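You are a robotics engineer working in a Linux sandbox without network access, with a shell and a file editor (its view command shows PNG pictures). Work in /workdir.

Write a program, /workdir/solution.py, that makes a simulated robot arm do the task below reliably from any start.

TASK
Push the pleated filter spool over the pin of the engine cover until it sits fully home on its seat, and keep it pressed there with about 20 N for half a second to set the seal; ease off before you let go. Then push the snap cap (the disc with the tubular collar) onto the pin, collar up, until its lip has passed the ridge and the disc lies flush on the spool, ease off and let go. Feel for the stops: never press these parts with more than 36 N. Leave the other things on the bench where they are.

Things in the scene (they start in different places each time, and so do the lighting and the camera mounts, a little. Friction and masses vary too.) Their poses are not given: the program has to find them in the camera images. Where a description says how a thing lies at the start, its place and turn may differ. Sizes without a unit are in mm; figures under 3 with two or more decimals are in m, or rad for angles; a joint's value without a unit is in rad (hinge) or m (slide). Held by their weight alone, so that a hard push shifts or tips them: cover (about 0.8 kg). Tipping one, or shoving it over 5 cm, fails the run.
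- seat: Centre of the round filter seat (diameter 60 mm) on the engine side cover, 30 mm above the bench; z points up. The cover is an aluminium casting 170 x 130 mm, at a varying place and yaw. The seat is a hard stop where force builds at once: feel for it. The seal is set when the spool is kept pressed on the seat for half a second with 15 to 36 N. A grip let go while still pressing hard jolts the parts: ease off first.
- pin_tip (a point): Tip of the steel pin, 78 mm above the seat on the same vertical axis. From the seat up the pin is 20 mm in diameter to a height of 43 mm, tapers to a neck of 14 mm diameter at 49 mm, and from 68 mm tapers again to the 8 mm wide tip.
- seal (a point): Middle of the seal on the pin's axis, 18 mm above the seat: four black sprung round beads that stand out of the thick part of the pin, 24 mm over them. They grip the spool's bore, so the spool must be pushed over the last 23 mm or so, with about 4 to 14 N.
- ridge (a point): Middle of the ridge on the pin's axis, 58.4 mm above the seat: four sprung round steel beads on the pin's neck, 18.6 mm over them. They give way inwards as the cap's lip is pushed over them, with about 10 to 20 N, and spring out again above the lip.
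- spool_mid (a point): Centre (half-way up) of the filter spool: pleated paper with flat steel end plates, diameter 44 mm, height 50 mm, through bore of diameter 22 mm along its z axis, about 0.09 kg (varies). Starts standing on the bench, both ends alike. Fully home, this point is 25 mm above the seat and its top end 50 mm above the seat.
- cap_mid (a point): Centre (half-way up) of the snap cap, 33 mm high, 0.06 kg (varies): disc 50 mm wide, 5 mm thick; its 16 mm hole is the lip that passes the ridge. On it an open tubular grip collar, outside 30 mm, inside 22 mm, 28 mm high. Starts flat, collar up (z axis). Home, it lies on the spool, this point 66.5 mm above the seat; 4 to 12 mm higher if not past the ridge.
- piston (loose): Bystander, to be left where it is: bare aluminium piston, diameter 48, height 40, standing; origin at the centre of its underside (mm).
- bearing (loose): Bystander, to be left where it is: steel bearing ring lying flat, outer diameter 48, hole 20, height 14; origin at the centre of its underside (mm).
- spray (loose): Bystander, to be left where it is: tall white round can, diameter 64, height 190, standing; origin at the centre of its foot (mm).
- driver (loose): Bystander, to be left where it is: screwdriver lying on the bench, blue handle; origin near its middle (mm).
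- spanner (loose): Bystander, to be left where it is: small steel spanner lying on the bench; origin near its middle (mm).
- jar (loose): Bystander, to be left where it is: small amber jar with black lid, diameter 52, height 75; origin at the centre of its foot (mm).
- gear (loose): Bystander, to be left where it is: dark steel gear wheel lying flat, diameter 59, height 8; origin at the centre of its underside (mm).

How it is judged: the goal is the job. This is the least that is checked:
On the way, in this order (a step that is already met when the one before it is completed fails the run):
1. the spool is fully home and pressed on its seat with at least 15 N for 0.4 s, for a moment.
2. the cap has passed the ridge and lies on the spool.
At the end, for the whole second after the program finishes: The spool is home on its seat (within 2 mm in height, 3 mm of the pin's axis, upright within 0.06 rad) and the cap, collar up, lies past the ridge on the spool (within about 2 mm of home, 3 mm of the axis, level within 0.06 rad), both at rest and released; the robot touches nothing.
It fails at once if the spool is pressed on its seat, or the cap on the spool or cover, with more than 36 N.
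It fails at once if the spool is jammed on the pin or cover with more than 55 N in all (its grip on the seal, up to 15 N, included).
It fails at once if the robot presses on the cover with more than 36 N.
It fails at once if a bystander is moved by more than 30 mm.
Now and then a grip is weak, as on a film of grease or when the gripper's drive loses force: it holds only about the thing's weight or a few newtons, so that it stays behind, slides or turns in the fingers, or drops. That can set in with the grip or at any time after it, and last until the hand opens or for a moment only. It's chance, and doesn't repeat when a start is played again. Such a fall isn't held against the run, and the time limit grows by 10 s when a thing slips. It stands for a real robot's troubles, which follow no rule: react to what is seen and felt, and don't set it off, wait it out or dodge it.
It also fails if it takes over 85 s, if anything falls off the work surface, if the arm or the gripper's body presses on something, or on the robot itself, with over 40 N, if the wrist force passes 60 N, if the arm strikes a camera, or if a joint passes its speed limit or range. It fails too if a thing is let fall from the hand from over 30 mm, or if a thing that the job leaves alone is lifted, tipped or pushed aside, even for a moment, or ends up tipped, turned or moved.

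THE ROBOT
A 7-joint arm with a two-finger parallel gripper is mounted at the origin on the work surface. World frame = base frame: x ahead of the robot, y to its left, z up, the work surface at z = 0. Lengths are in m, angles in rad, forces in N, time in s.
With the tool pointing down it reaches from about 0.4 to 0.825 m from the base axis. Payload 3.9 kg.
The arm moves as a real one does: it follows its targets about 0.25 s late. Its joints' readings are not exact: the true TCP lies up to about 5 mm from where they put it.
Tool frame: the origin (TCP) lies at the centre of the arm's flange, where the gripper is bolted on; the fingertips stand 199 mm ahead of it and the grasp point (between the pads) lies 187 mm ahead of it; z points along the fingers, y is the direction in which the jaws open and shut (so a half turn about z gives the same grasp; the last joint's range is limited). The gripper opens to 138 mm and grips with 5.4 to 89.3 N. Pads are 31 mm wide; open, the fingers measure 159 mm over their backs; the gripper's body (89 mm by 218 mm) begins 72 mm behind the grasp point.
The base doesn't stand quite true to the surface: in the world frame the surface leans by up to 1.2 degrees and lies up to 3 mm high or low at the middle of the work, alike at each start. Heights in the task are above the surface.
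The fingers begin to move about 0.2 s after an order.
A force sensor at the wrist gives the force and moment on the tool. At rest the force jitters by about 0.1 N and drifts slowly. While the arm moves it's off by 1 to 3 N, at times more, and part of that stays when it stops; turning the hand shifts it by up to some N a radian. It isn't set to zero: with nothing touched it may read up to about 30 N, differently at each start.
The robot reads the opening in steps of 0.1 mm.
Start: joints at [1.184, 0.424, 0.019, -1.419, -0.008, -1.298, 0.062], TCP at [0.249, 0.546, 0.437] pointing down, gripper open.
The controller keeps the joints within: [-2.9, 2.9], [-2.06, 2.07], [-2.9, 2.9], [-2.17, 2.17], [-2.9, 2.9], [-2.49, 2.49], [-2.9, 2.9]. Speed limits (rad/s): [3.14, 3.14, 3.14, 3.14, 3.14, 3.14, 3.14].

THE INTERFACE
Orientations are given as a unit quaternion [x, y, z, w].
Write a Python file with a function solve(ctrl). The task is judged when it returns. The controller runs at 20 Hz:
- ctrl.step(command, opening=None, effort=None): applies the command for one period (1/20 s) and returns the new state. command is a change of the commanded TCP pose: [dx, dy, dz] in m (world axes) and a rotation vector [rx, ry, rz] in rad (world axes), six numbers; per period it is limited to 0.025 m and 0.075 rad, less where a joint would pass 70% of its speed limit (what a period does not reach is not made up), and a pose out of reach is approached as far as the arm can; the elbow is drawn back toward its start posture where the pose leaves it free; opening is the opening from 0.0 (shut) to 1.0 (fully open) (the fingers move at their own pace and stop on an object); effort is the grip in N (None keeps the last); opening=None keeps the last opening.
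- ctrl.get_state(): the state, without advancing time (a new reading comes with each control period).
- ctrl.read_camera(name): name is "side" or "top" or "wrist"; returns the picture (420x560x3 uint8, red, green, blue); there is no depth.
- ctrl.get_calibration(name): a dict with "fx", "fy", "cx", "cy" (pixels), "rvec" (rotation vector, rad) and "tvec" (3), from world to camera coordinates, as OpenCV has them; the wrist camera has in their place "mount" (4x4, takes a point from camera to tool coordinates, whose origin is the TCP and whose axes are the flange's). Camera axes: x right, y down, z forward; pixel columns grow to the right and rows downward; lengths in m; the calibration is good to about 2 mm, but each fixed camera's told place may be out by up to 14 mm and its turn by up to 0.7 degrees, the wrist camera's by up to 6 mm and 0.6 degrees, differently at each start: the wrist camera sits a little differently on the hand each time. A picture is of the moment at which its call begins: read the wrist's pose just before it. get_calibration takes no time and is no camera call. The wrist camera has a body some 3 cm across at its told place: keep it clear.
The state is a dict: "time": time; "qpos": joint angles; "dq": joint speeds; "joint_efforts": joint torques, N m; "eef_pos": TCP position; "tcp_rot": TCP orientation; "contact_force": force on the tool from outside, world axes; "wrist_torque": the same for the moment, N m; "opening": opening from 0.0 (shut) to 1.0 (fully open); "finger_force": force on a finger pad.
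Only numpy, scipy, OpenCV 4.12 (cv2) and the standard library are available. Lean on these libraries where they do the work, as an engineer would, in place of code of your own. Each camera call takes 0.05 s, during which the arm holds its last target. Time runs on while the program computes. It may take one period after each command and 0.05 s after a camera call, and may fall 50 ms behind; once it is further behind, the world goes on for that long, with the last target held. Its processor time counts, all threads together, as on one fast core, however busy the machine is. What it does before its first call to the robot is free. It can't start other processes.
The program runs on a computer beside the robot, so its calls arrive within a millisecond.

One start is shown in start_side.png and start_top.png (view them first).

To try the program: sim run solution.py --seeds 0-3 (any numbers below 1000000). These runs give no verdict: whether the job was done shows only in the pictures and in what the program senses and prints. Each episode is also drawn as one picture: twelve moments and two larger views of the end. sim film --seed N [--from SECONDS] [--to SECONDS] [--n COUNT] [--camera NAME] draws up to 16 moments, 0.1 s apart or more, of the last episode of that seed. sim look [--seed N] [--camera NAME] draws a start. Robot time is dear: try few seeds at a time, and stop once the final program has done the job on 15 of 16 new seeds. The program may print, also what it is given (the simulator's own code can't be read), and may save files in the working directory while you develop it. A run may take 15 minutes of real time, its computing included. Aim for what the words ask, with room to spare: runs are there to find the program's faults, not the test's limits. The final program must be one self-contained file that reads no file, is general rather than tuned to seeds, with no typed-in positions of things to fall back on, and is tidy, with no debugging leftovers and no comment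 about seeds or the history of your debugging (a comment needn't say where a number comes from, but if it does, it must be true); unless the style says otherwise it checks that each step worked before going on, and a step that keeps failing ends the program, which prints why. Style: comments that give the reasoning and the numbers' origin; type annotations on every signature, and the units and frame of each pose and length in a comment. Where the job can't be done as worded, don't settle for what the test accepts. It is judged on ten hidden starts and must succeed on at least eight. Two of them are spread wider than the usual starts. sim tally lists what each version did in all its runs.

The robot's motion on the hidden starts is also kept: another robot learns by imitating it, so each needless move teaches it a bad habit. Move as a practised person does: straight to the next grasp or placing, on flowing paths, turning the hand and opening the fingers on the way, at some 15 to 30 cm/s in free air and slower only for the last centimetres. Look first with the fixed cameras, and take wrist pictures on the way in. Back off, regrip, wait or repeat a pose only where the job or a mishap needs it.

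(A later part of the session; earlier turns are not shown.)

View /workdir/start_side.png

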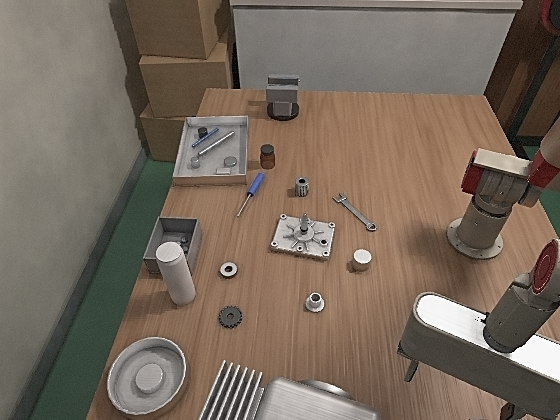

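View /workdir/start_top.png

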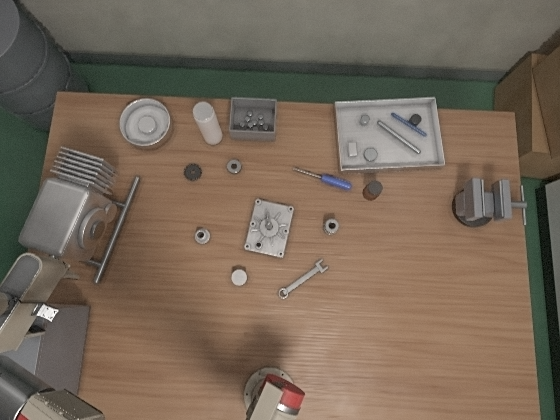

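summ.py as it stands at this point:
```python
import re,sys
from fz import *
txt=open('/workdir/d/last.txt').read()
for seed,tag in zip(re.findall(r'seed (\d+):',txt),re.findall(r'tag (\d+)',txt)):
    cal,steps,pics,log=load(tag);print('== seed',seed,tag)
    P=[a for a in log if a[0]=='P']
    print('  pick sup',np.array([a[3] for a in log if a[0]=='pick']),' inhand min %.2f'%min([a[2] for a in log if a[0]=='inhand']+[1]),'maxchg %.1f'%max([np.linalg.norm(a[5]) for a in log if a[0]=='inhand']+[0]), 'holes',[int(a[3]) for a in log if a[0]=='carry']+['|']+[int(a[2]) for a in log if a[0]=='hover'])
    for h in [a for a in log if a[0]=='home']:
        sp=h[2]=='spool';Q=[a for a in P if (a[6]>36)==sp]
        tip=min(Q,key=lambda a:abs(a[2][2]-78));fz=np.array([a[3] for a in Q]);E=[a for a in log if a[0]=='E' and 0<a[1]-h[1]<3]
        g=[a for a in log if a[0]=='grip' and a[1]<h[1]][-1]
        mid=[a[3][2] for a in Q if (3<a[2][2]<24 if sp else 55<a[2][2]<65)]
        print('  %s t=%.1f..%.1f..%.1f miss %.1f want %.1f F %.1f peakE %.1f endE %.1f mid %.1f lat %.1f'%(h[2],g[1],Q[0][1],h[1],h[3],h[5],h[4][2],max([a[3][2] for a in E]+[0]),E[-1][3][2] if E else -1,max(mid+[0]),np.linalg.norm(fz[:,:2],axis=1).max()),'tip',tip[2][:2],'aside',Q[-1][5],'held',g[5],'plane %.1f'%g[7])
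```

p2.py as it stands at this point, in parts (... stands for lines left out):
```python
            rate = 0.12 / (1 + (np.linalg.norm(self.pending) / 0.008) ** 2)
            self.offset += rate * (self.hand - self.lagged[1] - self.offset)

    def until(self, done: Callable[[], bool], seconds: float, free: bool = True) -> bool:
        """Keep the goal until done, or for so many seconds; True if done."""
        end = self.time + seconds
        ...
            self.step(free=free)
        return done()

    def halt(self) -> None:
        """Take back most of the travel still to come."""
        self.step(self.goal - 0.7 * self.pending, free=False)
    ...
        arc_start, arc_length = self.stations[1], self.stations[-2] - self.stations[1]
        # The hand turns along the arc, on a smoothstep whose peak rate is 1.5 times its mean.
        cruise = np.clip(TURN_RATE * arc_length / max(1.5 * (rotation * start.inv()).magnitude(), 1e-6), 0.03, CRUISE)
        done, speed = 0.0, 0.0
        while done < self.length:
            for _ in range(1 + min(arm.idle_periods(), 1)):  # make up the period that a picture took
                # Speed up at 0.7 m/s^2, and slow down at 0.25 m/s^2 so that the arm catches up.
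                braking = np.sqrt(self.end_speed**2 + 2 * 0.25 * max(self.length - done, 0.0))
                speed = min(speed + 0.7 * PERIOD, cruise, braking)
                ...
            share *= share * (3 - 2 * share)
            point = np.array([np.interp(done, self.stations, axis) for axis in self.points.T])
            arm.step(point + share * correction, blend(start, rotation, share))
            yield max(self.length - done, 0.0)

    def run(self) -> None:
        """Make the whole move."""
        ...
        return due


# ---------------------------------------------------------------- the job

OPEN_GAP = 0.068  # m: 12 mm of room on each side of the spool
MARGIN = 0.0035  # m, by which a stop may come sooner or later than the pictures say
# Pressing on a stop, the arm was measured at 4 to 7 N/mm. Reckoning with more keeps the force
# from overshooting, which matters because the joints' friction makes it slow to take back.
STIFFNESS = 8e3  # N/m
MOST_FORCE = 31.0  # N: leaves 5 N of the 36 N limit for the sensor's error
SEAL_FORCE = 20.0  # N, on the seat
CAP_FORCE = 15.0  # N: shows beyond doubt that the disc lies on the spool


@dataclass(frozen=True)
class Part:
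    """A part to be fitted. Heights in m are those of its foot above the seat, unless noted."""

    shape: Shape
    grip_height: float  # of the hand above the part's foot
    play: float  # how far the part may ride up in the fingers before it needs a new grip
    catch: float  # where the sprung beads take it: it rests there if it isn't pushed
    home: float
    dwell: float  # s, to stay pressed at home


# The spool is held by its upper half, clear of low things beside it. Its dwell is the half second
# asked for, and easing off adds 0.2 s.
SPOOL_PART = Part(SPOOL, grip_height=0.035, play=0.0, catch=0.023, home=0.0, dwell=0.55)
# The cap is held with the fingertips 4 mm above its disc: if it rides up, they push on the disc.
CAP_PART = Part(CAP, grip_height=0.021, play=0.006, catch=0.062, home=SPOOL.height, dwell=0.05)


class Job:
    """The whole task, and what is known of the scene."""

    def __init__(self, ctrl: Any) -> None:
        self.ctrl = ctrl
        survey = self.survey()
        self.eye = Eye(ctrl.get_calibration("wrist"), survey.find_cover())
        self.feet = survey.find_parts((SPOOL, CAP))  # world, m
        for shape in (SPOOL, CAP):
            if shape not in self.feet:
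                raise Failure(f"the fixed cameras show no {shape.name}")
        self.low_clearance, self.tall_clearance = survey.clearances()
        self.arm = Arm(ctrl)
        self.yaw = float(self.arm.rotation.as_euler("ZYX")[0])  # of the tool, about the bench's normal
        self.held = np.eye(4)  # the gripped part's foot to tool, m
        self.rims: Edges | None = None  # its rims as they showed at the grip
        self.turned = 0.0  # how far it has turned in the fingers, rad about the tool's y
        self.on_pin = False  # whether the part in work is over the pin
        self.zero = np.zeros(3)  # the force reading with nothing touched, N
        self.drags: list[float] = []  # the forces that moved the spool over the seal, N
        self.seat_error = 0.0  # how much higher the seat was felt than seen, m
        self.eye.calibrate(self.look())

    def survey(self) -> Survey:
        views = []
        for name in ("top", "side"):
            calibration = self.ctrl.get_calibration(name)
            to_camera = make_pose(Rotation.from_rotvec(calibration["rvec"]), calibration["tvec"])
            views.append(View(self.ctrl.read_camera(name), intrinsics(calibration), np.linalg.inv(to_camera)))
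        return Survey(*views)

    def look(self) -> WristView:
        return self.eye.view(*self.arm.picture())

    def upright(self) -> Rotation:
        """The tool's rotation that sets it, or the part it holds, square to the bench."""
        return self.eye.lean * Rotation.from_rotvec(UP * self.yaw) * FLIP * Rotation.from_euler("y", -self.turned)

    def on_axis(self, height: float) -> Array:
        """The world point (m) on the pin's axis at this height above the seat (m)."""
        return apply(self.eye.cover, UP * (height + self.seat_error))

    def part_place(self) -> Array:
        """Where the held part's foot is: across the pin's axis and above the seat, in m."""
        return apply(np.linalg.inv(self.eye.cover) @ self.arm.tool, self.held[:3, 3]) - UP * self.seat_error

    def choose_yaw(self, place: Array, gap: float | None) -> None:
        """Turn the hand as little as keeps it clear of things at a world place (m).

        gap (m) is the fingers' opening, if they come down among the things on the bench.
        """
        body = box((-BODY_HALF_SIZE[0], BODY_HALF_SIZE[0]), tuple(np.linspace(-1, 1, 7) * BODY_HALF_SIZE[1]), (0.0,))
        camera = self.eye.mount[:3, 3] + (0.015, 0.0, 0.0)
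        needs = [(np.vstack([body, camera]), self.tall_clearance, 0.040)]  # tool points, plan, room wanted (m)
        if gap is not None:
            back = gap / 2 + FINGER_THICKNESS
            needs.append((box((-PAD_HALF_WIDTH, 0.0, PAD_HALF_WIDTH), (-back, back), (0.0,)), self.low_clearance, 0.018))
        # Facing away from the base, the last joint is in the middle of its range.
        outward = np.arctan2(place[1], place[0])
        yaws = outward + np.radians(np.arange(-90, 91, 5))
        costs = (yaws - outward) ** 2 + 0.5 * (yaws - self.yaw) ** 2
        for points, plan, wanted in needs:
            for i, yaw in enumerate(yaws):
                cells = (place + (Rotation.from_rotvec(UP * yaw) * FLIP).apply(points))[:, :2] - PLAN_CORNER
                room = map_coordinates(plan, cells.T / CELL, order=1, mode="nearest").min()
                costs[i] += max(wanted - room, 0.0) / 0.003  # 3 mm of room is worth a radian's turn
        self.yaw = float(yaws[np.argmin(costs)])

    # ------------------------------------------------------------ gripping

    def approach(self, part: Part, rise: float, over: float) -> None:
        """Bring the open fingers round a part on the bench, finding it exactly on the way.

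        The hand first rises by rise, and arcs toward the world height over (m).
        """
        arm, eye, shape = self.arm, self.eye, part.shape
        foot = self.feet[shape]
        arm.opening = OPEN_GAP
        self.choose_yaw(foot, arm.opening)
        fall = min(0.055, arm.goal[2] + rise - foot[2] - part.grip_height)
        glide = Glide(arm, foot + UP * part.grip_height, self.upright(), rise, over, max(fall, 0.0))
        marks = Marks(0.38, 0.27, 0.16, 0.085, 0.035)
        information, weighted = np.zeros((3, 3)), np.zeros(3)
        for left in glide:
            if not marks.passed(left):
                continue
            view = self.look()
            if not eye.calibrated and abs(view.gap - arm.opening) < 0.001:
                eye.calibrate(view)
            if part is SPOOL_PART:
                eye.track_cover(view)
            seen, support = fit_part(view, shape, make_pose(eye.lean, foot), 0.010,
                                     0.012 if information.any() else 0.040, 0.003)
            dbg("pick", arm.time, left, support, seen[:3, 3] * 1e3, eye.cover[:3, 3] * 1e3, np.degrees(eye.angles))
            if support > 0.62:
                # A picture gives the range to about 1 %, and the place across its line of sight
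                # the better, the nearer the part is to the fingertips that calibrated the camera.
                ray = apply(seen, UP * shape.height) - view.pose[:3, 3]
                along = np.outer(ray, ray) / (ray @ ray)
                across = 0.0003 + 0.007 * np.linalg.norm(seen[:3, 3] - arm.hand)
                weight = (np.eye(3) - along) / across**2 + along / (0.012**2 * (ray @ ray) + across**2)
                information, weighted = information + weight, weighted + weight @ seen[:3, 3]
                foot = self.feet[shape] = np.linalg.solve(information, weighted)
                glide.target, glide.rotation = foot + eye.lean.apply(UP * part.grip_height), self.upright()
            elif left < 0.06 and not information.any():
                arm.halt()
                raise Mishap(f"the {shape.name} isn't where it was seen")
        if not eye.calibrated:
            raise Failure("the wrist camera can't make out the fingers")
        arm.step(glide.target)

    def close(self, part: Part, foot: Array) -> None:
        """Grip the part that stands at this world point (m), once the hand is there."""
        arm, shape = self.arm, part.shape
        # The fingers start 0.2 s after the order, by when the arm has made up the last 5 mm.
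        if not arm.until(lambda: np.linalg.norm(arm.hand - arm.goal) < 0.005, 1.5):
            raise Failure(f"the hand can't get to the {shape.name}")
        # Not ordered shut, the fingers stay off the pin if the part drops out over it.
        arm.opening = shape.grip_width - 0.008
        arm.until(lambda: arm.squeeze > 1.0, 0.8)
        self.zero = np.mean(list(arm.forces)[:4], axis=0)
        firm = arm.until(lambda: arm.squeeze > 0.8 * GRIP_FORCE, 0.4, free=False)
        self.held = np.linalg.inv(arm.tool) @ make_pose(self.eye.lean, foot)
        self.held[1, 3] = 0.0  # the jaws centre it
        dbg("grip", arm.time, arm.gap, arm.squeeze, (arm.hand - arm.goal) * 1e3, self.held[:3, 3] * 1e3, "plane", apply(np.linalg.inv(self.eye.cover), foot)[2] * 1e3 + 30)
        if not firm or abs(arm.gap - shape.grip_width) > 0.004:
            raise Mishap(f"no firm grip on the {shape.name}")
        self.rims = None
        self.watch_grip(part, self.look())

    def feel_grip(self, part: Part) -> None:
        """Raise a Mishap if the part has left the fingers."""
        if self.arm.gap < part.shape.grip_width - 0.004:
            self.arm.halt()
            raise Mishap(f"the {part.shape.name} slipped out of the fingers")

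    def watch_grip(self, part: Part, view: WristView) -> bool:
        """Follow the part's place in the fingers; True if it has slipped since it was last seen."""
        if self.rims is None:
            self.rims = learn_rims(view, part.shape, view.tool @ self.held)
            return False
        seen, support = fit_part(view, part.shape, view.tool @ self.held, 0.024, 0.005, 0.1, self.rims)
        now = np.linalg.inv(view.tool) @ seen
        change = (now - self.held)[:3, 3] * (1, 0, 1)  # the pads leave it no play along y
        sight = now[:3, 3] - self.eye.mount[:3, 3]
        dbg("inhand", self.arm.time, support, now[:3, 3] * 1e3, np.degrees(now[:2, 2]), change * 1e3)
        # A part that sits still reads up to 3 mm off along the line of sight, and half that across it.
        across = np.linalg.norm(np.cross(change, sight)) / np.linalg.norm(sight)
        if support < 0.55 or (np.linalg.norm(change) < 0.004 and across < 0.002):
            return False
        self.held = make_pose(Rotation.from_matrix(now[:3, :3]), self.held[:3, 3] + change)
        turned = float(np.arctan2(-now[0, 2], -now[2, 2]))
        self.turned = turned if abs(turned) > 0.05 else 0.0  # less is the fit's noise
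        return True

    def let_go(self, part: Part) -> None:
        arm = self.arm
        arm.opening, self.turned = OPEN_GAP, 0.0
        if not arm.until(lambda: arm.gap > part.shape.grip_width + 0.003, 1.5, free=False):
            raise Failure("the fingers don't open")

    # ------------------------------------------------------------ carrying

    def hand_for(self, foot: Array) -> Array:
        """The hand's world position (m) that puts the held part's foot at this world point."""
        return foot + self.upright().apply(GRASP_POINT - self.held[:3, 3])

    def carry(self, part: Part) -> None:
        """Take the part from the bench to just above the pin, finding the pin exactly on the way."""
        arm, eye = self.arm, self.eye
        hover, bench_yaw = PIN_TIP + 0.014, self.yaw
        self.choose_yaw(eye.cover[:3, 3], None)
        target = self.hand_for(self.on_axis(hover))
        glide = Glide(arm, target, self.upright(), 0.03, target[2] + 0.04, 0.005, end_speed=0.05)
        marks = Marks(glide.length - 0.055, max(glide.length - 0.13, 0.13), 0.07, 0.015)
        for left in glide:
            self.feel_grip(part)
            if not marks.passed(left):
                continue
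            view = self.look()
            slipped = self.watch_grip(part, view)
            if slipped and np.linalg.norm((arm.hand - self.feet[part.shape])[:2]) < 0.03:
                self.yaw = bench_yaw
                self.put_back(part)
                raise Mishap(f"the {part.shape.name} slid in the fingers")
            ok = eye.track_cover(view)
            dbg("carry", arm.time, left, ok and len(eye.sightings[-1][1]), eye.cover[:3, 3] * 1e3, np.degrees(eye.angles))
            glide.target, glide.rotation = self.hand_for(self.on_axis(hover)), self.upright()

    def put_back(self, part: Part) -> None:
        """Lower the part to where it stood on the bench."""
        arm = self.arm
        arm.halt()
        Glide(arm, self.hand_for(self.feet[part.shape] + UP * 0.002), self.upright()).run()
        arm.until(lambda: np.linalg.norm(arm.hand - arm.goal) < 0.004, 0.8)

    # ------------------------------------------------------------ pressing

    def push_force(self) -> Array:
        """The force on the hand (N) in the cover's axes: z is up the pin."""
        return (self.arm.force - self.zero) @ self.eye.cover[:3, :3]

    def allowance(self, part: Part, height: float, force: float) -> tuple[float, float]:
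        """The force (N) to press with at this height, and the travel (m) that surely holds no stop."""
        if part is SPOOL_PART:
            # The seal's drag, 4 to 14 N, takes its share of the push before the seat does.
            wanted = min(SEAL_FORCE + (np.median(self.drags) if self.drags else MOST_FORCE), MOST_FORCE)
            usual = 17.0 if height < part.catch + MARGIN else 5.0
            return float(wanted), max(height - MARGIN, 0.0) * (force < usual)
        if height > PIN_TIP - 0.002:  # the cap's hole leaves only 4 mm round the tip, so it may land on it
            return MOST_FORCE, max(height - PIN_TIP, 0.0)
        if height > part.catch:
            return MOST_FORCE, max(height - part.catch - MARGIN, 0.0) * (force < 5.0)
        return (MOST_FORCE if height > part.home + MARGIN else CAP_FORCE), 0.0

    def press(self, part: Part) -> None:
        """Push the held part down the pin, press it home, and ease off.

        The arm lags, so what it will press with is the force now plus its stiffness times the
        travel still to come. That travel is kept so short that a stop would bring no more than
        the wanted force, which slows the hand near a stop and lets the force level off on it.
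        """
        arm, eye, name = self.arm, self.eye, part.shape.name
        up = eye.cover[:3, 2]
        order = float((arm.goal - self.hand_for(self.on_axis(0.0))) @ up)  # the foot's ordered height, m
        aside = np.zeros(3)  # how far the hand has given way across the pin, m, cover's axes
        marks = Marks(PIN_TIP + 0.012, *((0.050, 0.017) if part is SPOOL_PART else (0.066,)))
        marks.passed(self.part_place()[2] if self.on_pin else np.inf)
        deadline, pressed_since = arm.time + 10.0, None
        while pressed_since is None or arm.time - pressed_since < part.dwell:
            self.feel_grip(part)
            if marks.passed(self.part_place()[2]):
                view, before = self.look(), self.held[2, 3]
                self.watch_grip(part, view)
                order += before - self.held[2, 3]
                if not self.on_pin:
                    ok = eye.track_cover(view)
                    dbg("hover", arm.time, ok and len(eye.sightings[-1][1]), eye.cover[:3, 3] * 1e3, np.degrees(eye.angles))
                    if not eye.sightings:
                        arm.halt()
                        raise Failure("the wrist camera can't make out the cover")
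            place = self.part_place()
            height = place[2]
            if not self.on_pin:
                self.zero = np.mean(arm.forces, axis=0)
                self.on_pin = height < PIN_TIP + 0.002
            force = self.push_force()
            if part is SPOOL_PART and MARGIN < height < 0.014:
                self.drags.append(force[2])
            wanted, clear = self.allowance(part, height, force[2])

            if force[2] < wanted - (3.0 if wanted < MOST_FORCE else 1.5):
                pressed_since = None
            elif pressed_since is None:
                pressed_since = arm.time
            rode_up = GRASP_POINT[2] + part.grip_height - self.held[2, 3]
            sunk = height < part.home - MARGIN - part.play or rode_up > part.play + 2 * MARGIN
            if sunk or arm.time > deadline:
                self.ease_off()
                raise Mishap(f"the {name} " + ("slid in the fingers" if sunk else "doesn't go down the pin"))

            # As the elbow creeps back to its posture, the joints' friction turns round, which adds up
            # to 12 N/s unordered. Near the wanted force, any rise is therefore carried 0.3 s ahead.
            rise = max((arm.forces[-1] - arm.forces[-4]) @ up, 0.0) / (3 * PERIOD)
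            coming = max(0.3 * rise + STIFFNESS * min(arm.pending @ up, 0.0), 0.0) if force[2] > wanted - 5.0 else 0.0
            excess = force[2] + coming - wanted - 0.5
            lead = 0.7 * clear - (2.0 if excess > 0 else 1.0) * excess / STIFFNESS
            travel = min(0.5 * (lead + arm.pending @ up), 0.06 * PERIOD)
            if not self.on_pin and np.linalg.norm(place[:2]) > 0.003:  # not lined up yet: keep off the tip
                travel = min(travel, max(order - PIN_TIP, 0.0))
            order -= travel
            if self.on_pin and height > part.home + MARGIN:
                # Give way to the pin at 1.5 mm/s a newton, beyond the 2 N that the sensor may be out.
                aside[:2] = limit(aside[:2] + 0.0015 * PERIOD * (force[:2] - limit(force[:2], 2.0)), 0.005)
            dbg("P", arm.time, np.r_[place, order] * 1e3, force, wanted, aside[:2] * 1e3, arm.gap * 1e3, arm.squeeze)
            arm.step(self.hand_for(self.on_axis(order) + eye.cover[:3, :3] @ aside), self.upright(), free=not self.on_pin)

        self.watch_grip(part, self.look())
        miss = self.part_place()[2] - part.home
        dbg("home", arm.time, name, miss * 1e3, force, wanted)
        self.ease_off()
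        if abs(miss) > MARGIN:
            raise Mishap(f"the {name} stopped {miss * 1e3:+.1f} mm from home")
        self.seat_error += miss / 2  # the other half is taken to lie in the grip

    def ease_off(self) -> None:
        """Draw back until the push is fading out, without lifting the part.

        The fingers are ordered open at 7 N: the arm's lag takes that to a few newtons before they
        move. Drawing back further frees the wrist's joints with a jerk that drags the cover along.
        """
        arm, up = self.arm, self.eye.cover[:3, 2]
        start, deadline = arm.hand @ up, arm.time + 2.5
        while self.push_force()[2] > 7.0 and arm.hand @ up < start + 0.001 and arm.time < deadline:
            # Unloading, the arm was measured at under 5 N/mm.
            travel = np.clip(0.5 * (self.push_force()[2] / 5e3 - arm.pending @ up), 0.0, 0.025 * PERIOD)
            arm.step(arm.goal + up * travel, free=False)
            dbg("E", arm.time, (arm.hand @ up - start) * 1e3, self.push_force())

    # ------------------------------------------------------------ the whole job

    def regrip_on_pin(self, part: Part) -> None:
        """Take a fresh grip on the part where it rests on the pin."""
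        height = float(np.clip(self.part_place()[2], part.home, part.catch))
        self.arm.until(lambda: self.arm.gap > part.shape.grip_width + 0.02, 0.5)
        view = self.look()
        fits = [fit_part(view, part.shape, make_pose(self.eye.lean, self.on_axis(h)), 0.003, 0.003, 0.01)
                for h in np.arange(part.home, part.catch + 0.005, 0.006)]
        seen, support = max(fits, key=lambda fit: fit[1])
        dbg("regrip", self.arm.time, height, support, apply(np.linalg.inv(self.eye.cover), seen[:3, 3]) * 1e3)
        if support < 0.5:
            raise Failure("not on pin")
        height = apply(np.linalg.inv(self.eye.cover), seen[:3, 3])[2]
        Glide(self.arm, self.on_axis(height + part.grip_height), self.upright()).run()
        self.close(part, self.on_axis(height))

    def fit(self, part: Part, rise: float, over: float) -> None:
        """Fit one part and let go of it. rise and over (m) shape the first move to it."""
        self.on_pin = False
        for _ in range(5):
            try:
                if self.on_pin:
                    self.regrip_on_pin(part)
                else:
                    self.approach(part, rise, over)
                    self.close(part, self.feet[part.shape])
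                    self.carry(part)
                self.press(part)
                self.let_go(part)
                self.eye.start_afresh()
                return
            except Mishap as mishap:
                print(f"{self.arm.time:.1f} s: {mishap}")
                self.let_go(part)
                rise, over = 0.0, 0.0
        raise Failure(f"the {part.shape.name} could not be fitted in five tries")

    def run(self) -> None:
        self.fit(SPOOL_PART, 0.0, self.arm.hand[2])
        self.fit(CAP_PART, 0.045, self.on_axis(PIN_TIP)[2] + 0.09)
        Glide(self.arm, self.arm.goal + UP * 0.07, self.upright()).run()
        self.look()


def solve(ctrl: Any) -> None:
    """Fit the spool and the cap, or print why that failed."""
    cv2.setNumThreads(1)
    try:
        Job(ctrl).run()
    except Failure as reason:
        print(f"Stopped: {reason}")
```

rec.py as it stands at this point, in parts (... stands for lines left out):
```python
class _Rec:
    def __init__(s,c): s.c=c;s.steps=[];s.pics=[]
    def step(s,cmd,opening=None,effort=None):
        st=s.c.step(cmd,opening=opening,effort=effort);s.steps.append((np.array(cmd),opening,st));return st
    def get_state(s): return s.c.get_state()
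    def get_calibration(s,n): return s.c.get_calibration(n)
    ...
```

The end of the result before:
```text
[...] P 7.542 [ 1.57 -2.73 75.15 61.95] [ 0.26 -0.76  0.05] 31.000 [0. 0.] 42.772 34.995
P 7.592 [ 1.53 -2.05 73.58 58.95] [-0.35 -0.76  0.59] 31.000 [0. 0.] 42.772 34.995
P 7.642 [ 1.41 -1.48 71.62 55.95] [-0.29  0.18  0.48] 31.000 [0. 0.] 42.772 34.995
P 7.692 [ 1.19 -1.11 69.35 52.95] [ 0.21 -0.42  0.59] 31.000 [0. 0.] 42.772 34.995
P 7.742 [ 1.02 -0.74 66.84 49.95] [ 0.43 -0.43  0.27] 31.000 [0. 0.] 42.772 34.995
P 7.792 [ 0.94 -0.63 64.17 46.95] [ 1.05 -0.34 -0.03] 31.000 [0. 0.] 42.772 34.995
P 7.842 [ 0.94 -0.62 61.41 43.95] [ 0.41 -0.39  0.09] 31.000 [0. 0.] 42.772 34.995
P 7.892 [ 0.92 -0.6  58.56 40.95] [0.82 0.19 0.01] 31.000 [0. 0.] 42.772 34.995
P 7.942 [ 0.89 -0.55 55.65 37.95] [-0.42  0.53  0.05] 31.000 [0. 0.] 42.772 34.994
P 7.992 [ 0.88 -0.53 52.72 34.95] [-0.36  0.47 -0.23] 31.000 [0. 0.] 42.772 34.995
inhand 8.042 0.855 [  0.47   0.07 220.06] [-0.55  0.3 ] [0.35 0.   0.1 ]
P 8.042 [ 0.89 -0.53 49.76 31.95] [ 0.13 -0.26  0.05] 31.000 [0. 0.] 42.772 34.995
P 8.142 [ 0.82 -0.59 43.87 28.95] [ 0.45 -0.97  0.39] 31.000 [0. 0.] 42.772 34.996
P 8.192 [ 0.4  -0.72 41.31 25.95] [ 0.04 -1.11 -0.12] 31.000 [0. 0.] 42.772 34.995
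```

```bash
cd /workdir; python3 - <<'E'
s=open('p2.py').read()
def rep(a,b):
    global s
    assert s.count(a)>=1,a
    s=s.replace(a,b)
rep('''        done, speed = 0.0, 0.0
        while done < self.length:
''','''        done, speed = 0.0, 0.0
        arm.forces.clear()
        while done < self.length:
''')
rep('''            yield max(self.length - done, 0.0)
''','''            if len(arm.forces) > 4 and np.linalg.norm(arm.force - arm.forces[0]) > 18.0:  # N, far above the noise
                arm.halt()
                raise Mishap("the hand met something on its way")
            yield max(self.length - done, 0.0)
''')
rep('''    def until(''','''    @property
    def weak(self) -> bool:
        """Whether the pads press with much less than was ordered."""
        return self.squeeze < 0.7 * GRIP_FORCE

    def until(''')
rep('''    def halt(self)''','''    def settle(self) -> None:
        """Let the arm come within 5 mm of its goal."""
        if not self.until(lambda: np.linalg.norm(self.hand - self.goal) < 0.005, 2.0):
            raise Failure("the arm doesn't reach its goal")

    def halt(self)''')
i=s.index("# ---------------------------------------------------------------- the job")
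s=s[:i]+'''# ---------------------------------------------------------------- the job

OPEN_GAP = 0.068  # m: 12 mm of room on each side of the spool
MARGIN = 0.0035  # m, by which a stop may come sooner or later than the pictures say
# Pressing on a stop, the arm was measured at 4 to 7 N/mm. Reckoning with more keeps the force
# from overshooting, which matters because the joints' friction makes it slow to take back.
STIFFNESS = 8e3  # N/m
MOST_FORCE = 30.0  # N: leaves 6 N of the 36 N limit for the sensor's error and for overshoot
SEAL_FORCE = 20.0  # N, on the seat
CAP_FORCE = 12.0  # N: past the ridge, only the spool holds the cap up with this much
TRIES = 6


@dataclass(frozen=True)
class Part:
    """A part to be fitted. Heights in m are those of its foot above the seat, unless noted."""

    shape: Shape
    grip_height: float  # of the hand above the part's foot
    catch: float  # where the sprung beads take it: it rests there if it isn't pushed
    home: float
    dwell: float  # s, to stay pressed at home


# The spool is held by its upper half, clear of low things beside it.
SPOOL_PART = Part(SPOOL, grip_height=0.035, catch=0.023, home=0.0, dwell=0.6)
# The cap is held with the fingertips 4 mm above its disc: if it rides up, they push on the disc.
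CAP_PART = Part(CAP, grip_height=0.021, catch=0.062, home=SPOOL.height, dwell=0.05)


class Job:
    """The whole task, and what is known of the scene."""

    def __init__(self, ctrl: Any) -> None:
        views = []
        for name in ("top", "side"):
            calibration = ctrl.get_calibration(name)
            to_camera = make_pose(Rotation.from_rotvec(calibration["rvec"]), calibration["tvec"])
            views.append(View(ctrl.read_camera(name), intrinsics(calibration), np.linalg.inv(to_camera)))
        survey = Survey(*views)
        self.eye = Eye(ctrl.get_calibration("wrist"), survey.find_cover())
        feet = survey.find_parts((SPOOL, CAP))
        for shape in (SPOOL, CAP):
            if shape not in feet:
                raise Failure(f"the fixed cameras show no {shape.name}")
        self.starts = feet  # of the parts' feet, world, m
        self.low_clearance, self.tall_clearance = survey.clearances()
        self.arm = Arm(ctrl)
        self.yaw = float(self.arm.rotation.as_euler("ZYX")[0])  # of the tool, rad about the bench's normal
        self.seat_error = 0.0  # how much higher the seat was felt than seen, m
        self.drags: list[float] = []  # the forces that moved the spool over the seal, N
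        self.zero = np.zeros(3)  # the force reading with nothing touched, N, world axes

        # The part in work.
        self.foot = np.zeros(3)  # where it last stood on the bench, world, m
        self.foot_error = 0.0  # how far that may be out in height, m
        self.on_pin = False
        self.held = np.eye(4)  # its foot to tool when gripped, m
        self.turned = 0.0  # how far it has turned in the fingers, rad about the tool's y
        self.rims: Edges | None = None  # its rims as they showed at the grip
        self.eye.calibrate(self.look())

    def look(self) -> WristView:
        return self.eye.view(*self.arm.picture())

    def upright(self) -> Rotation:
        """The tool's rotation that sets it, or the part it holds, square to the bench."""
        return self.eye.lean * Rotation.from_rotvec(UP * self.yaw) * FLIP * Rotation.from_euler("y", -self.turned)

    def on_axis(self, height: float) -> Array:
        """The world point (m) on the pin's axis at this height above the seat (m)."""
        return apply(self.eye.cover, UP * (height + self.seat_error))

    def from_seat(self, point: Array) -> Array:
        """A world point (m) as its offset across the pin's axis and its height above the seat."""
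        return apply(np.linalg.inv(self.eye.cover), point) - UP * self.seat_error

    def held_foot(self) -> Array:
        """Where the gripped part's foot is (world, m)."""
        return apply(self.arm.tool, self.held[:3, 3])

    def hand_for(self, foot: Array) -> Array:
        """The hand's world position (m) that puts the gripped part's foot at this world point."""
        return foot + self.upright().apply(GRASP_POINT - self.held[:3, 3])

    def push_force(self) -> Array:
        """The force on the hand (N) in the cover's axes: z is up the pin."""
        return (self.arm.force - self.zero) @ self.eye.cover[:3, :3]

    def choose_yaw(self, place: Array, on_bench: bool) -> None:
        """Turn the hand as little as keeps it clear of things at a world place (m)."""
        body = box((-BODY_HALF_SIZE[0], BODY_HALF_SIZE[0]), tuple(np.linspace(-1, 1, 7) * BODY_HALF_SIZE[1]), (0.0,))
        camera = self.eye.mount[:3, 3] + (0.015, 0.0, 0.0)
        needs = [(np.vstack([body, camera]), self.tall_clearance, 0.040)]  # tool points, plan, room wanted (m)
        if on_bench:
            back = OPEN_GAP / 2 + FINGER_THICKNESS
            needs.append((box((-PAD_HALF_WIDTH, 0.0, PAD_HALF_WIDTH), (-back, back), (0.0,)), self.low_clearance, 0.014))
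        # Facing away from the base, the last joint is in the middle of its range.
        outward = np.arctan2(place[1], place[0])
        yaws = outward + np.radians(np.arange(-90, 91, 5))
        costs = (yaws - outward) ** 2 + 0.5 * (yaws - self.yaw) ** 2
        for points, plan, wanted in needs:
            for i, yaw in enumerate(yaws):
                cells = (place + (Rotation.from_rotvec(UP * yaw) * FLIP).apply(points))[:, :2] - PLAN_CORNER
                room = map_coordinates(plan, cells.T / CELL, order=1, mode="nearest").min()
                costs[i] += max(wanted - room, 0.0) / 0.004  # 4 mm of room is worth a radian's turn
        self.yaw = float(yaws[np.argmin(costs)])

    # ------------------------------------------------------------ gripping

    def approach(self, part: Part) -> None:
        """Bring the open fingers round the part on the bench, finding it exactly on the way."""
        arm, eye, shape = self.arm, self.eye, part.shape
        arm.opening = OPEN_GAP
        target = self.foot + UP * part.grip_height
        distance = float(np.linalg.norm((target - arm.goal)[:2]))
        if distance < 0.008:  # the open fingers are in line with it already
            glide = Glide(arm, target, self.upright())
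        else:  # up off the pin or the bench, over the pin, and down from above the part
            self.choose_yaw(self.foot, on_bench=True)
            tip = self.on_axis(PIN_TIP)[2]
            glide = Glide(arm, target, self.upright(), rise=0.045 * (arm.goal[2] < tip + 0.02),
                          over=tip + min(0.09, distance), fall=0.055)
        marks = Marks(0.38, 0.27, 0.16, 0.085, 0.035)
        information = np.diag([0.0, 0.0, self.foot_error**-2])
        weighted, found = information @ self.foot, False
        for left in glide:
            if not marks.passed(left):
                continue
            view = self.look()
            if not eye.calibrated and abs(view.gap - OPEN_GAP) < 0.001:
                eye.calibrate(view)
            if part is SPOOL_PART:
                eye.track_cover(view)
            seen, support = fit_part(view, shape, make_pose(eye.lean, self.foot), 0.010, 0.012 if found else 0.040, 0.003)
            dbg("pick", arm.time, left, support, seen[:3, 3] * 1e3, eye.cover[:3, 3] * 1e3, np.degrees(eye.angles))
            if support > 0.62:
                # A picture gives the range to about 1 %, and the place across its line of sight
                # the better, the nearer the part is to the fingertips that calibrated the camera.
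                ray = apply(seen, UP * shape.height) - view.pose[:3, 3]
                along = np.outer(ray, ray) / (ray @ ray)
                across = 0.0003 + 0.007 * np.linalg.norm(seen[:3, 3] - arm.hand)
                weight = (np.eye(3) - along) / across**2 + along / (0.012**2 * (ray @ ray) + across**2)
                information, weighted, found = information + weight, weighted + weight @ seen[:3, 3], True
                self.foot = np.linalg.solve(information, weighted)
                glide.target, glide.rotation = self.foot + eye.lean.apply(UP * part.grip_height), self.upright()
            elif left < 0.06 and not found:
                arm.halt()
                raise Mishap(f"the {shape.name} isn't where it was seen")
        if not eye.calibrated:
            raise Failure("the wrist camera can't make out the fingers")
        self.foot_error = 0.0005
        arm.step(glide.target)

    def close(self, part: Part, foot: Array) -> None:
        """Grip the part that stands at this world point (m), once the hand is there."""
        arm, shape = self.arm, part.shape
        arm.settle()  # the last 5 mm are made up in the 0.2 s that the fingers take to start
        # Not ordered shut, the fingers stay off the pin if the part drops out over it.
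        arm.opening = shape.grip_width - 0.008
        arm.until(lambda: arm.squeeze > 1.0, 0.8)
        self.zero = np.mean(list(arm.forces)[-6:-2], axis=0)
        firm = arm.until(lambda: not arm.weak, 0.25, free=False)
        self.held = np.linalg.inv(arm.tool) @ make_pose(self.eye.lean, foot)
        self.held[1, 3] = 0.0  # the jaws centre it
        dbg("grip", arm.time, arm.gap, arm.squeeze, (arm.hand - arm.goal) * 1e3, self.held[:3, 3] * 1e3, "plane", apply(np.linalg.inv(self.eye.cover), foot)[2] * 1e3 + 30)
        if not firm or abs(arm.gap - shape.grip_width) > 0.004:
            raise Mishap(f"no firm grip on the {shape.name}")
        if not self.on_pin or self.rims is None:
            self.rims = None
            self.watch_grip(part, self.look())

    def feel_grip(self, part: Part) -> None:
        """Raise a Mishap if the part has left the fingers."""
        if self.arm.gap < part.shape.grip_width - 0.004:
            self.arm.halt()
            raise Mishap(f"the {part.shape.name} slipped out of the fingers")

    def watch_grip(self, part: Part, view: WristView, suspect: bool = False) -> bool:
        """Follow the part's place in the fingers; True if it has slipped since it was last seen.

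        When a slip is suspected, the picture is believed however small the change it shows.
        """
        if self.rims is None:
            self.rims = learn_rims(view, part.shape, view.tool @ self.held)
            return False
        seen, support = fit_part(view, part.shape, view.tool @ self.held, 0.024, 0.005, 0.1, self.rims)
        now = np.linalg.inv(view.tool) @ seen
        change = (now - self.held)[:3, 3] * (1, 0, 1)  # the pads leave it no play along y
        sight = now[:3, 3] - self.eye.mount[:3, 3]
        dbg("inhand", self.arm.time, support, now[:3, 3] * 1e3, np.degrees(now[:2, 2]), change * 1e3)
        # A part that sits still reads up to 3 mm off along the line of sight, and half that across it.
        slipped = np.linalg.norm(change) > 0.004 or np.linalg.norm(np.cross(change, sight)) > 0.002 * np.linalg.norm(sight)
        if support < 0.55 or not (slipped or suspect):
            return False
        if self.on_pin:  # the pin keeps it in line
            self.held[2, 3] += change[2]
        else:
            self.held = make_pose(Rotation.from_matrix(now[:3, :3]), self.held[:3, 3] + change)
            turned = float(np.arctan2(-now[0, 2], -now[2, 2]))
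            self.turned = turned if abs(turned) > 0.05 else 0.0  # less is the fit's noise
        return bool(slipped)

    def let_go(self, part: Part) -> None:
        arm = self.arm
        arm.opening, self.turned = OPEN_GAP, 0.0
        if not arm.until(lambda: arm.gap > part.shape.grip_width + 0.003, 1.5, free=False):
            raise Failure("the fingers don't open")

    # ------------------------------------------------------------ carrying

    def carry(self, part: Part) -> None:
        """Take the part from the bench to just above the pin, finding the pin exactly on the way."""
        arm, eye = self.arm, self.eye
        hover, bench_yaw = PIN_TIP + 0.014, self.yaw
        self.choose_yaw(eye.cover[:3, 3], on_bench=False)
        target = self.hand_for(self.on_axis(hover))
        glide = Glide(arm, target, self.upright(), rise=0.03, over=target[2] + 0.04, fall=0.005, end_speed=0.05)
        marks = Marks(glide.length - 0.05, max(glide.length - 0.13, 0.13), 0.07, 0.015)
        looked, doubtful = arm.time, False
        for left in glide:
            self.feel_grip(part)
            doubtful |= arm.weak
            if doubtful and np.linalg.norm((arm.hand - self.foot)[:2]) < 0.02:
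                self.yaw = bench_yaw
                self.put_back(part)
                raise Mishap(f"the grip on the {part.shape.name} is weak")
            # Further on, the pin is the nearest safe place, and a doubtful grip is watched closely.
            if marks.passed(left) or (doubtful and arm.time > looked + 0.2):
                view, looked = self.look(), arm.time
                doubtful |= self.watch_grip(part, view)
                ok = eye.track_cover(view)
                dbg("carry", arm.time, left, ok and len(eye.sightings[-1][1]), eye.cover[:3, 3] * 1e3, np.degrees(eye.angles))
                glide.target, glide.rotation = self.hand_for(self.on_axis(hover)), self.upright()

    def put_back(self, part: Part) -> None:
        """Lower a part that may be sliding to where it stood, until it is at most 5 mm up."""
        arm = self.arm
        arm.halt()
        for count in range(60):
            self.feel_grip(part)
            if count % 3 == 0:
                self.watch_grip(part, self.look())
            height = (self.held_foot() - self.foot)[2]
            if height < 0.005 or self.push_force()[2] > 6.0:
                break
            goal = self.hand_for(self.foot + UP * 0.4 * height)
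            arm.step(arm.goal + limit(goal - arm.goal, 0.15 * PERIOD), self.upright(), free=False)

    # ------------------------------------------------------------ pressing

    def allowance(self, part: Part, height: float, force: float) -> tuple[float, float]:
        """The force (N) to press with at this height, and the travel (m) that surely holds no stop."""
        if part is SPOOL_PART:
            # The seal's drag, 4 to 14 N, takes its share of the push before the seat does.
            drag = float(np.median(self.drags)) if len(self.drags) > 2 else 9.0
            usual = 17.0 if height < part.catch + MARGIN else 5.0
            return min(SEAL_FORCE + drag, MOST_FORCE), max(height - MARGIN, 0.0) * (force < usual)
        if height > PIN_TIP - 0.002:  # the cap's hole leaves only 4 mm round the tip, so it may land on it
            return MOST_FORCE, max(height - PIN_TIP, 0.0)
        if height > part.home + 2 * MARGIN:  # the ridge takes 10 to 20 N
            return MOST_FORCE, max(height - part.catch - MARGIN, 0.0) * (force < 5.0)
        return 2 * CAP_FORCE, 0.0

    def feed(self, wanted: float, clear: float) -> float:
        """This period's travel down the pin (m), to press with the wanted force (N) after clear (m).

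        The arm lags, so what it will press with is the force now plus its stiffness times the
        travel still to come. That travel is kept so short that a stop would bring no more than
        the wanted force, which slows the hand near a stop and lets the force level off on it.
        """
        arm, up = self.arm, self.eye.cover[:3, 2]
        force, to_come = self.push_force()[2], -arm.pending @ up
        excess = force - wanted
        if excess > -5.0 and len(arm.forces) > 3:
            # As the elbow creeps back to its posture, the joints' friction turns round and adds up
            # to 20 N/s unordered, so a rise beyond the ordered one is carried 0.3 s ahead.
            rise = (arm.forces[-1] - arm.forces[-4]) @ up / (3 * PERIOD)
            excess += max(0.3 * rise - STIFFNESS * max(to_come, 0.0), 0.0)
        # The same friction swallows the first 2 to 4 mm of a retreat, which is therefore brisker.
        lead = 0.7 * clear - (3.5 if excess > 0 else 1.0) * excess / STIFFNESS
        return float(np.clip(0.5 * (lead - to_come), -0.04 * PERIOD, 0.06 * PERIOD))

    def press(self, part: Part) -> None:
        """Push the gripped part down the pin, press it home, and ease off."""
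        arm, eye, name = self.arm, self.eye, part.shape.name
        up = eye.cover[:3, 2]
        aside = np.zeros(3)  # how far the hand has given way across the pin, m, world axes
        marks = Marks(PIN_TIP + 0.012, *((0.050, 0.017, 0.008) if part is SPOOL_PART else (0.066,)))
        if self.on_pin:
            marks.passed(self.from_seat(self.held_foot())[2])
        deadline, pressed_since, was_weak = arm.time + 10.0, np.inf, False
        height = np.inf
        while arm.time < pressed_since + part.dwell:
            self.feel_grip(part)
            last_height, height = height, self.from_seat(self.held_foot())[2]
            sunk = height < part.home - MARGIN
            if marks.passed(height) or sunk or (was_weak and not arm.weak):
                view = self.look()
                self.watch_grip(part, view, suspect=sunk or was_weak)
                if not self.on_pin:
                    ok = eye.track_cover(view)
                    dbg("hover", arm.time, ok and len(eye.sightings[-1][1]), eye.cover[:3, 3] * 1e3, np.degrees(eye.angles))
                    if not eye.sightings:
                        arm.halt()
                        raise Failure("the wrist camera can't make out the cover")
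            *offset, height = self.from_seat(self.held_foot())
            was_weak = arm.weak
            if not self.on_pin:
                self.zero = np.median(arm.forces, axis=0)
                self.on_pin = height < PIN_TIP + 0.002

            # A new grip is taken only once the beads hold the part, so that it has nowhere to fall.
            rode_up = GRASP_POINT[2] + part.grip_height - self.held[2, 3]
            sliding = rode_up > 0.009 or (arm.weak and part is SPOOL_PART) or height < part.home - MARGIN
            if (sliding and height < part.catch + MARGIN) or arm.time > deadline:
                arm.halt()
                self.ease_off()
                raise Mishap(f"the {name} " + ("slides in the fingers" if sliding else "doesn't go down the pin"))

            force = self.push_force()
            if part is SPOOL_PART and 0.005 < height < 0.016 and last_height - height > 0.004 * PERIOD:
                self.drags.append(force[2])
            wanted, clear = self.allowance(part, height, force[2])
            enough = wanted - 3.0 if part is SPOOL_PART else CAP_FORCE
            pressed = force[2] > enough and height < part.home + 2 * MARGIN
            pressed_since = min(pressed_since, arm.time) if pressed else np.inf

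            home = self.hand_for(self.on_axis(0.0))
            order = (arm.goal - home) @ up  # the foot's ordered height, m
            travel = self.feed(wanted, clear)
            if not self.on_pin and np.hypot(*offset) > 0.003:  # not lined up yet: keep off the tip
                travel = min(travel, max(order - PIN_TIP, 0.0))
            if self.on_pin and force[2] < wanted / 2:
                # Give way to the pin at 1.5 mm/s a newton, beyond the 2 N that the sensor may be out.
                sideways = eye.cover[:3, :2] @ (force[:2] - limit(force[:2], 2.0))
                aside = limit(aside + 0.0015 * PERIOD * sideways, 0.005)
            dbg("P", arm.time, np.r_[offset, height, order] * 1e3, force, wanted, aside[:2] * 1e3, arm.gap * 1e3, arm.squeeze)
            arm.step(home + aside + up * (order - travel), self.upright(), free=not self.on_pin)

        t_end = arm.time  # dbg
        self.ease_off()
        self.watch_grip(part, self.look())
        miss = self.from_seat(self.held_foot())[2] - part.home
        dbg("home", t_end, name, miss * 1e3, force, wanted)
        if abs(miss) > MARGIN:
            raise Mishap(f"the {name} stopped {miss * 1e3:+.1f} mm from home")
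        self.seat_error += miss / 2  # the other half is taken to lie in the grip

    def ease_off(self) -> None:
        """Draw back until the push is fading out, without lifting the part.

        At 7 N the arm's lag takes it on down to a few newtons before the fingers can move.
        Drawing back further frees the wrist's joints with a jerk that drags the cover along.
        """
        arm, up = self.arm, self.eye.cover[:3, 2]
        start, deadline = arm.hand @ up, arm.time + 2.5
        while self.push_force()[2] > 7.0 and arm.hand @ up < start + 0.001 and arm.time < deadline:
            # Unloading, the arm was measured at about 5 N/mm.
            travel = np.clip(0.5 * (self.push_force()[2] / 5e3 - arm.pending @ up), 0.0, 0.025 * PERIOD)
            arm.step(arm.goal + up * travel, free=False)
            dbg("E", arm.time, (arm.hand @ up - start) * 1e3, self.push_force())

    # ------------------------------------------------------------ finding a part again

    def find_on_pin(self, part: Part, view: WristView) -> float | None:
        """The height (m) above the seat at which the loose part sits on the pin; None if it doesn't."""
        middle, rise = (part.home + part.catch) / 2, (part.catch - part.home) / 2 + MARGIN
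        guess = make_pose(self.eye.lean, self.on_axis(middle))
        # The learnt rims have the part's turn about its axis, and serve while the hand keeps its own.
        guess[:3, :3] = view.tool[:3, :3] @ self.held[:3, :3] if self.on_pin else guess[:3, :3]
        seen, support = fit_part(view, part.shape, guess, rise, 0.005, 0.02, self.rims if self.on_pin else None)
        *offset, height = self.from_seat(seen[:3, 3])
        dbg("onpin", self.arm.time, support, np.array(offset) * 1e3, height * 1e3)
        if support < 0.55 and self.on_pin:
            seen, support = fit_part(view, part.shape, guess, rise, 0.005, 0.02)
            *offset, height = self.from_seat(seen[:3, 3])
            dbg("onpin", self.arm.time, support, np.array(offset) * 1e3, height * 1e3)
        return height if support > 0.55 and np.hypot(*offset) < 0.007 and abs(height - middle) < rise + MARGIN else None

    def find_standing(self, part: Part, view: WristView, places: Array) -> bool:
        """Look for the part upright within 45 mm of these world places (m), and note where it is."""
        best = 0.68  # support; the bench's other round things stay below it
        for place in places:
            seen, support = fit_part(view, part.shape, make_pose(self.eye.lean, place), 0.006, 0.045, 0.003)
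            if support > 0.5:  # the rims shift against each other with the place, so fit once more
                seen, support = fit_part(view, part.shape, seen, 0.004, 0.004, 0.003)
            above = self.from_seat(seen[:3, 3])[2] + SEAT_HEIGHT
            dbg("search", self.arm.time, place * 1e3, support, seen[:3, 3] * 1e3, above * 1e3)
            if support > best and abs(above) < 0.015:
                if np.linalg.norm((seen[:3, 3] - self.foot)[:2]) > 0.03:
                    self.foot_error = 0.004
                    self.foot = seen[:3, 3] - UP * above
                self.foot[:2] = view.at_height(view.project(apply(seen, UP * part.shape.height)), self.foot[2] + part.shape.height)[:2]
                best = support
        return best > 0.68

    def find_again(self, part: Part) -> Array | None:
        """After a mishap: the world place (m) of the part's foot if it is on the pin, else None."""
        arm = self.arm
        arm.until(lambda: arm.gap > OPEN_GAP - 0.003 and np.linalg.norm(arm.pending) < 0.005, 1.0, free=False)
        view = self.look()
        if np.linalg.norm(self.from_seat(arm.hand)[:2]) < 0.025:
            self.eye.start_afresh()
            self.eye.track_cover(view)
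            height = self.find_on_pin(part, view)
            if height is not None:
                self.on_pin = True
                return self.on_axis(height)
        self.on_pin = False
        below = arm.hand - UP * (self.from_seat(arm.hand)[2] + SEAT_HEIGHT)
        if np.linalg.norm((below - self.foot)[:2]) < 0.03:
            below = self.foot
        if self.find_standing(part, view, below[None]):
            return None
        # From 0.3 m up, the camera takes in some 0.2 m all round.
        Glide(arm, np.r_[arm.goal[:2], below[2] + 0.30], self.upright()).run()
        arm.settle()
        view = self.look()
        if self.find_standing(part, view, below + box(*[tuple(np.arange(-0.16, 0.17, 0.08))] * 2, (0.0,))):
            return None
        raise Failure(f"the {part.shape.name} doesn't stand anywhere near where it fell")

    # ------------------------------------------------------------ the whole job

    def fit(self, part: Part) -> None:
        """Fit one part and let go of it."""
        self.foot, self.foot_error, self.on_pin = self.starts[part.shape], 0.02, False
        foot_on_pin = None
        for _ in range(TRIES):
            try:
                if foot_on_pin is None:
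                    self.approach(part)
                    self.close(part, self.foot)
                    self.carry(part)
                else:
                    Glide(self.arm, foot_on_pin + self.eye.lean.apply(UP * part.grip_height), self.upright()).run()
                    self.close(part, foot_on_pin)
                self.press(part)
                self.let_go(part)
                self.eye.start_afresh()
                return
            except Mishap as mishap:
                print(f"{self.arm.time:.1f} s: {mishap}")
                self.let_go(part)
                foot_on_pin = self.find_again(part)
        raise Failure(f"the {part.shape.name} is not fitted after {TRIES} tries")

    def run(self) -> None:
        self.fit(SPOOL_PART)
        self.fit(CAP_PART)
        Glide(self.arm, self.arm.goal + UP * 0.07, self.upright()).run()
        self.find_on_pin(CAP_PART, self.look())


def solve(ctrl: Any) -> None:
    """Fit the spool and the cap, or print why that failed."""
    cv2.setNumThreads(1)
    try:
        Job(ctrl).run()
    except (Failure, Mishap) as reason:
        print(f"Stopped: {reason}")
'''
open('p2.py','w').write(s)
s=open('rec.py').read()
s=s.replace("        st=s.c.step(cmd","""        if _INJ:
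            now=s.c.get_state();w=now['opening']*138;k='spool' if w>36 else 'cap'
            if now['finger_force']>20 and k not in s.g: s.g[k]=(now['time'],w)
            for k,d in _INJ.items():
                if k in s.g and 0<now['time']-s.g[k][0]-d[s.r%len(d)]<0.2: opening=(s.g[k][1]+2)/138
        st=s.c.step(cmd""").replace("s.pics=[]","s.pics=[];s.g={};s.r=int(abs(c.get_calibration('top')['tvec'][1])*1e7)")
open('rec.py','w').write(s)
E
cat > go.sh <<'E'
cd /workdir; (cat p1.py p2.py rec.py; echo "_INJ=${2:-None}") > dev.py; sim run dev.py --seeds $1 | grep -v -e printed: | sed 's/(forces smoothed.*limit)//' | tee d/last.txt
E
bash go.sh 8-13 | grep -v drawn; python3 summ.py
```

```text
seed 8: ran (23.67 s, 0.28 s of it while the program computed)
  peaks : {'wrist_N': 24.29, 'joint_speed': 0.39}
    tag 57108659
seed 9: ran (22.82 s, 0.28 s of it while the program computed)
  peaks : {'wrist_N': 26.72, 'joint_speed': 0.22}
    tag 58571240
seed 10: ran (35.85 s, 0.3 s of it while the program computed)
  peaks : {'wrist_N': 26.16, 'joint_speed': 0.34}
    5.0 s: the grip on the spool is weak
    22.5 s: the cap stopped +6.3 mm from home
    25.3 s: the cap stopped +4.5 mm from home
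    27.6 s: the cap stopped +5.5 mm from home
    29.6 s: the cap stopped +5.8 mm from home
    32.2 s: the cap stopped +6.8 mm from home
    34.0 s: the cap stopped +6.0 mm from home
    Stopped: the cap is not fitted after 6 tries
    tag 54910989
seed 11: ran (25.58 s, 0.23 s of it while the program computed)
  peaks : {'wrist_N': 26.15, 'joint_speed': 0.17}
    8.5 s: the spool stopped +5.6 mm from home
    11.2 s: the spool stopped +6.8 mm from home
    13.6 s: the spool stopped +5.2 mm from home
    17.4 s: the spool stopped +5.5 mm from home
    20.1 s: the spool stopped +5.8 mm from home
    23.8 s: the spool stopped +5.1 mm from home
    Stopped: the spool is not fitted after 6 tries
    tag 55607936
seed 12: ran (21.71 s, 0.26 s of it while the program computed)
  peaks : {'wrist_N': 26.22, 'joint_speed': 0.19}
    tag 56451802
seed 13: ran (29.58 s, 0.28 s of it while the program computed)
  peaks : {'wrist_N': 30.89, 'joint_speed': 0.24}
    13.7 s: the grip on the cap is weak
    15.6 s: the hand met something on its way
    17.5 s: the hand met something on its way
    19.3 s: the hand met something on its way
    tag 57803445
6 run
== seed 8 57108659
  pick sup [0.   0.95 0.92 0.93 0.96 0.   0.   0.98 0.93 0.83]  inhand min 0.58 maxchg 1.5 holes [0, 0, 3, 4, 0, 0, 5, 4, '|', 4, 4]
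  spool t=3.1..5.7..10.3 miss 0.7 want 25.3 F 24.8 peakE 25.4 endE 6.6 mid 6.9 lat 3.0 tip [0.78 0.81] aside [-0.02 -0.52] held [ -0.75   0.   222.54] plane -9.7
  cap t=15.1..17.3..20.4 miss 0.4 want 24.0 F 13.3 peakE 20.9 endE 6.5 mid 8.4 lat 3.1 tip [-0.43 -0.57] aside [-0.04  0.03] held [  0.1   0.  208.4] plane 2.8
== seed 9 58571240
  pick sup [0.   0.69 0.88 0.85 0.9  0.   0.   0.76 0.93 0.89]  inhand min 0.61 maxchg 2.3 holes [0, 0, 5, 5, 0, 0, 4, 3, '|', 4, 4]
  spool t=3.6..5.4..9.7 miss -1.6 want 25.0 F 25.5 peakE 24.5 endE 6.5 mid 7.2 lat 4.6 tip [0.23 0.15] aside [0. 0.] held [ -0.76   0.   222.42] plane -8.3
  cap t=13.7..15.7..19.1 miss 0.5 want 24.0 F 12.9 peakE 15.6 endE 6.9 mid 8.4 lat 5.0 tip [0.08 0.  ] aside [-1.03  0.32] held [ -0.48   0.   209.32] plane 2.9
== seed 10 54910989
  pick sup [0.   0.92 0.91 0.87 0.86 0.88 0.   0.92 0.89 0.86 0.91]  inhand min 0.53 maxchg 4.5 holes [0, 0, 6, 4, 0, 3, 0, 4, '|', 4, 4]
  spool t=6.3..8.2..12.2 miss -2.1 want 24.2 F 22.4 peakE 22.8 endE 6.2 mid 6.4 lat 6.6 tip [0.71 0.24] aside [-0.19 -0.45] held [  0.8    0.   221.29] plane -0.2
  cap t=16.6..19.2..21.7 miss 6.3 want 24.0 F 13.0 peakE 16.0 endE 11.1 mid 13.4 lat 4.4 tip [0.23 0.34] aside [-0.11 -0.03] held [ -0.54   0.   207.18] plane 0.4
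  cap t=23.6..19.2..24.1 miss 4.5 want 24.0 F 12.2 peakE 16.0 endE 6.1 mid 13.4 lat 4.4 tip [0.23 0.34] aside [-0.11 -0.03] held [ -2.31   0.   209.01] plane 83.6
  cap t=26.4..19.2..27.1 miss 5.5 want 24.0 F 12.2 peakE 15.7 endE 6.7 mid 13.4 lat 4.4 tip [0.23 0.34] aside [-0.11 -0.03] held [ -0.39   0.   208.37] plane 84.5
  cap t=28.6..19.2..29.1 miss 5.8 want 24.0 F 12.3 peakE 15.7 endE 10.1 mid 13.4 lat 4.4 tip [0.23 0.34] aside [-0.11 -0.03] held [  1.22   0.   208.13] plane 85.1
  cap t=30.6..19.2..31.3 miss 6.8 want 24.0 F 13.4 peakE 16.1 endE 6.9 mid 13.4 lat 4.4 tip [0.23 0.34] aside [-0.11 -0.03] held [ -0.45   0.   207.97] plane 85.9
  cap t=33.2..19.2..33.5 miss 6.0 want 24.0 F 12.2 peakE 16.1 endE 6.9 mid 13.4 lat 4.4 tip [0.23 0.34] aside [-0.11 -0.03] held [ -0.32   0.   210.17] plane 85.5
== seed 11 55607936
  pick sup [0.   0.68 0.61 0.81 0.91]  inhand min 0.69 maxchg 1.8 holes [0, 0, 4, 4, '|', 4]
  spool t=2.9..4.9..8.1 miss 5.6 want 25.2 F 23.9 peakE 25.5 endE 10.6 mid 27.0 lat 6.5 tip [-0.07  0.61] aside [0. 0.] held [ -0.62   0.   222.51] plane -6.1
  spool t=9.5..4.9..10.7 miss 6.8 want 25.0 F 25.9 peakE 25.5 endE 6.9 mid 27.0 lat 6.5 tip [-0.07  0.61] aside [0. 0.] held [ -0.01   0.   222.25] plane 37.0
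  spool t=12.1..4.9..13.1 miss 5.2 want 24.9 F 23.2 peakE 23.7 endE 6.9 mid 27.0 lat 6.5 tip [-0.07  0.61] aside [0. 0.] held [ -0.31   0.   223.34] plane 35.3
  spool t=14.6..4.9..16.7 miss 5.5 want 24.8 F 22.4 peakE 22.7 endE 21.5 mid 27.0 lat 6.5 tip [-0.07  0.61] aside [0. 0.] held [ -1.35   0.   224.11] plane 35.6
  spool t=18.4..4.9..19.5 miss 5.8 want 24.8 F 22.2 peakE 22.5 endE 7.0 mid 27.0 lat 6.5 tip [-0.07  0.61] aside [0. 0.] held [ -4.45   0.   224.07] plane 35.9
  spool t=21.1..4.9..23.0 miss 5.1 want 23.6 F 24.8 peakE 24.7 endE 6.3 mid 27.0 lat 6.5 tip [-0.07  0.61] aside [0. 0.] held [ -1.26   0.   222.89] plane 35.1
== seed 12 56451802
  pick sup [0.97 0.87 0.94 0.94 0.93 0.   0.95 0.96 0.89 0.86]  inhand min 0.63 maxchg 2.8 holes [0, 0, 0, 4, 0, 0, 3, 3, '|', 3, 4]
  spool t=3.7..6.1..10.1 miss 0.0 want 25.1 F 24.3 peakE 26.7 endE 6.9 mid 6.7 lat 6.6 tip [-0.11  0.01] aside [-0.41  0.02] held [ -0.74   0.   222.14] plane -8.0
  cap t=13.7..15.4..18.6 miss 0.5 want 24.0 F 14.6 peakE 16.8 endE 6.4 mid 7.8 lat 3.2 tip [ 0.4  -2.19] aside [0. 0.] held [  0.76   0.   207.56] plane 1.7
== seed 13 57803445
  pick sup [0.   0.63 0.96 0.92 0.91 0.   0.   0.95 0.95 0.94 0.82 0.82 0.88 0.87]  inhand min 0.69 maxchg 1.1 holes [0, 0, 4, 4, 0, 0, 6, 4, '|', 4, 4]
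  spool t=3.5..5.3..9.8 miss -1.7 want 25.5 F 24.2 peakE 24.4 endE 6.2 mid 7.1 lat 7.6 tip [-0.05  0.22] aside [-0.2  -0.01] held [ -0.82   0.   222.42] plane -8.6
  cap t=20.7..22.7..25.8 miss 1.2 want 24.0 F 12.7 peakE 15.3 endE 6.5 mid 8.1 lat 3.5 tip [-0.24 -1.29] aside [-0.18 -0.07] held [  1.19   0.   207.67] plane 0.6
```

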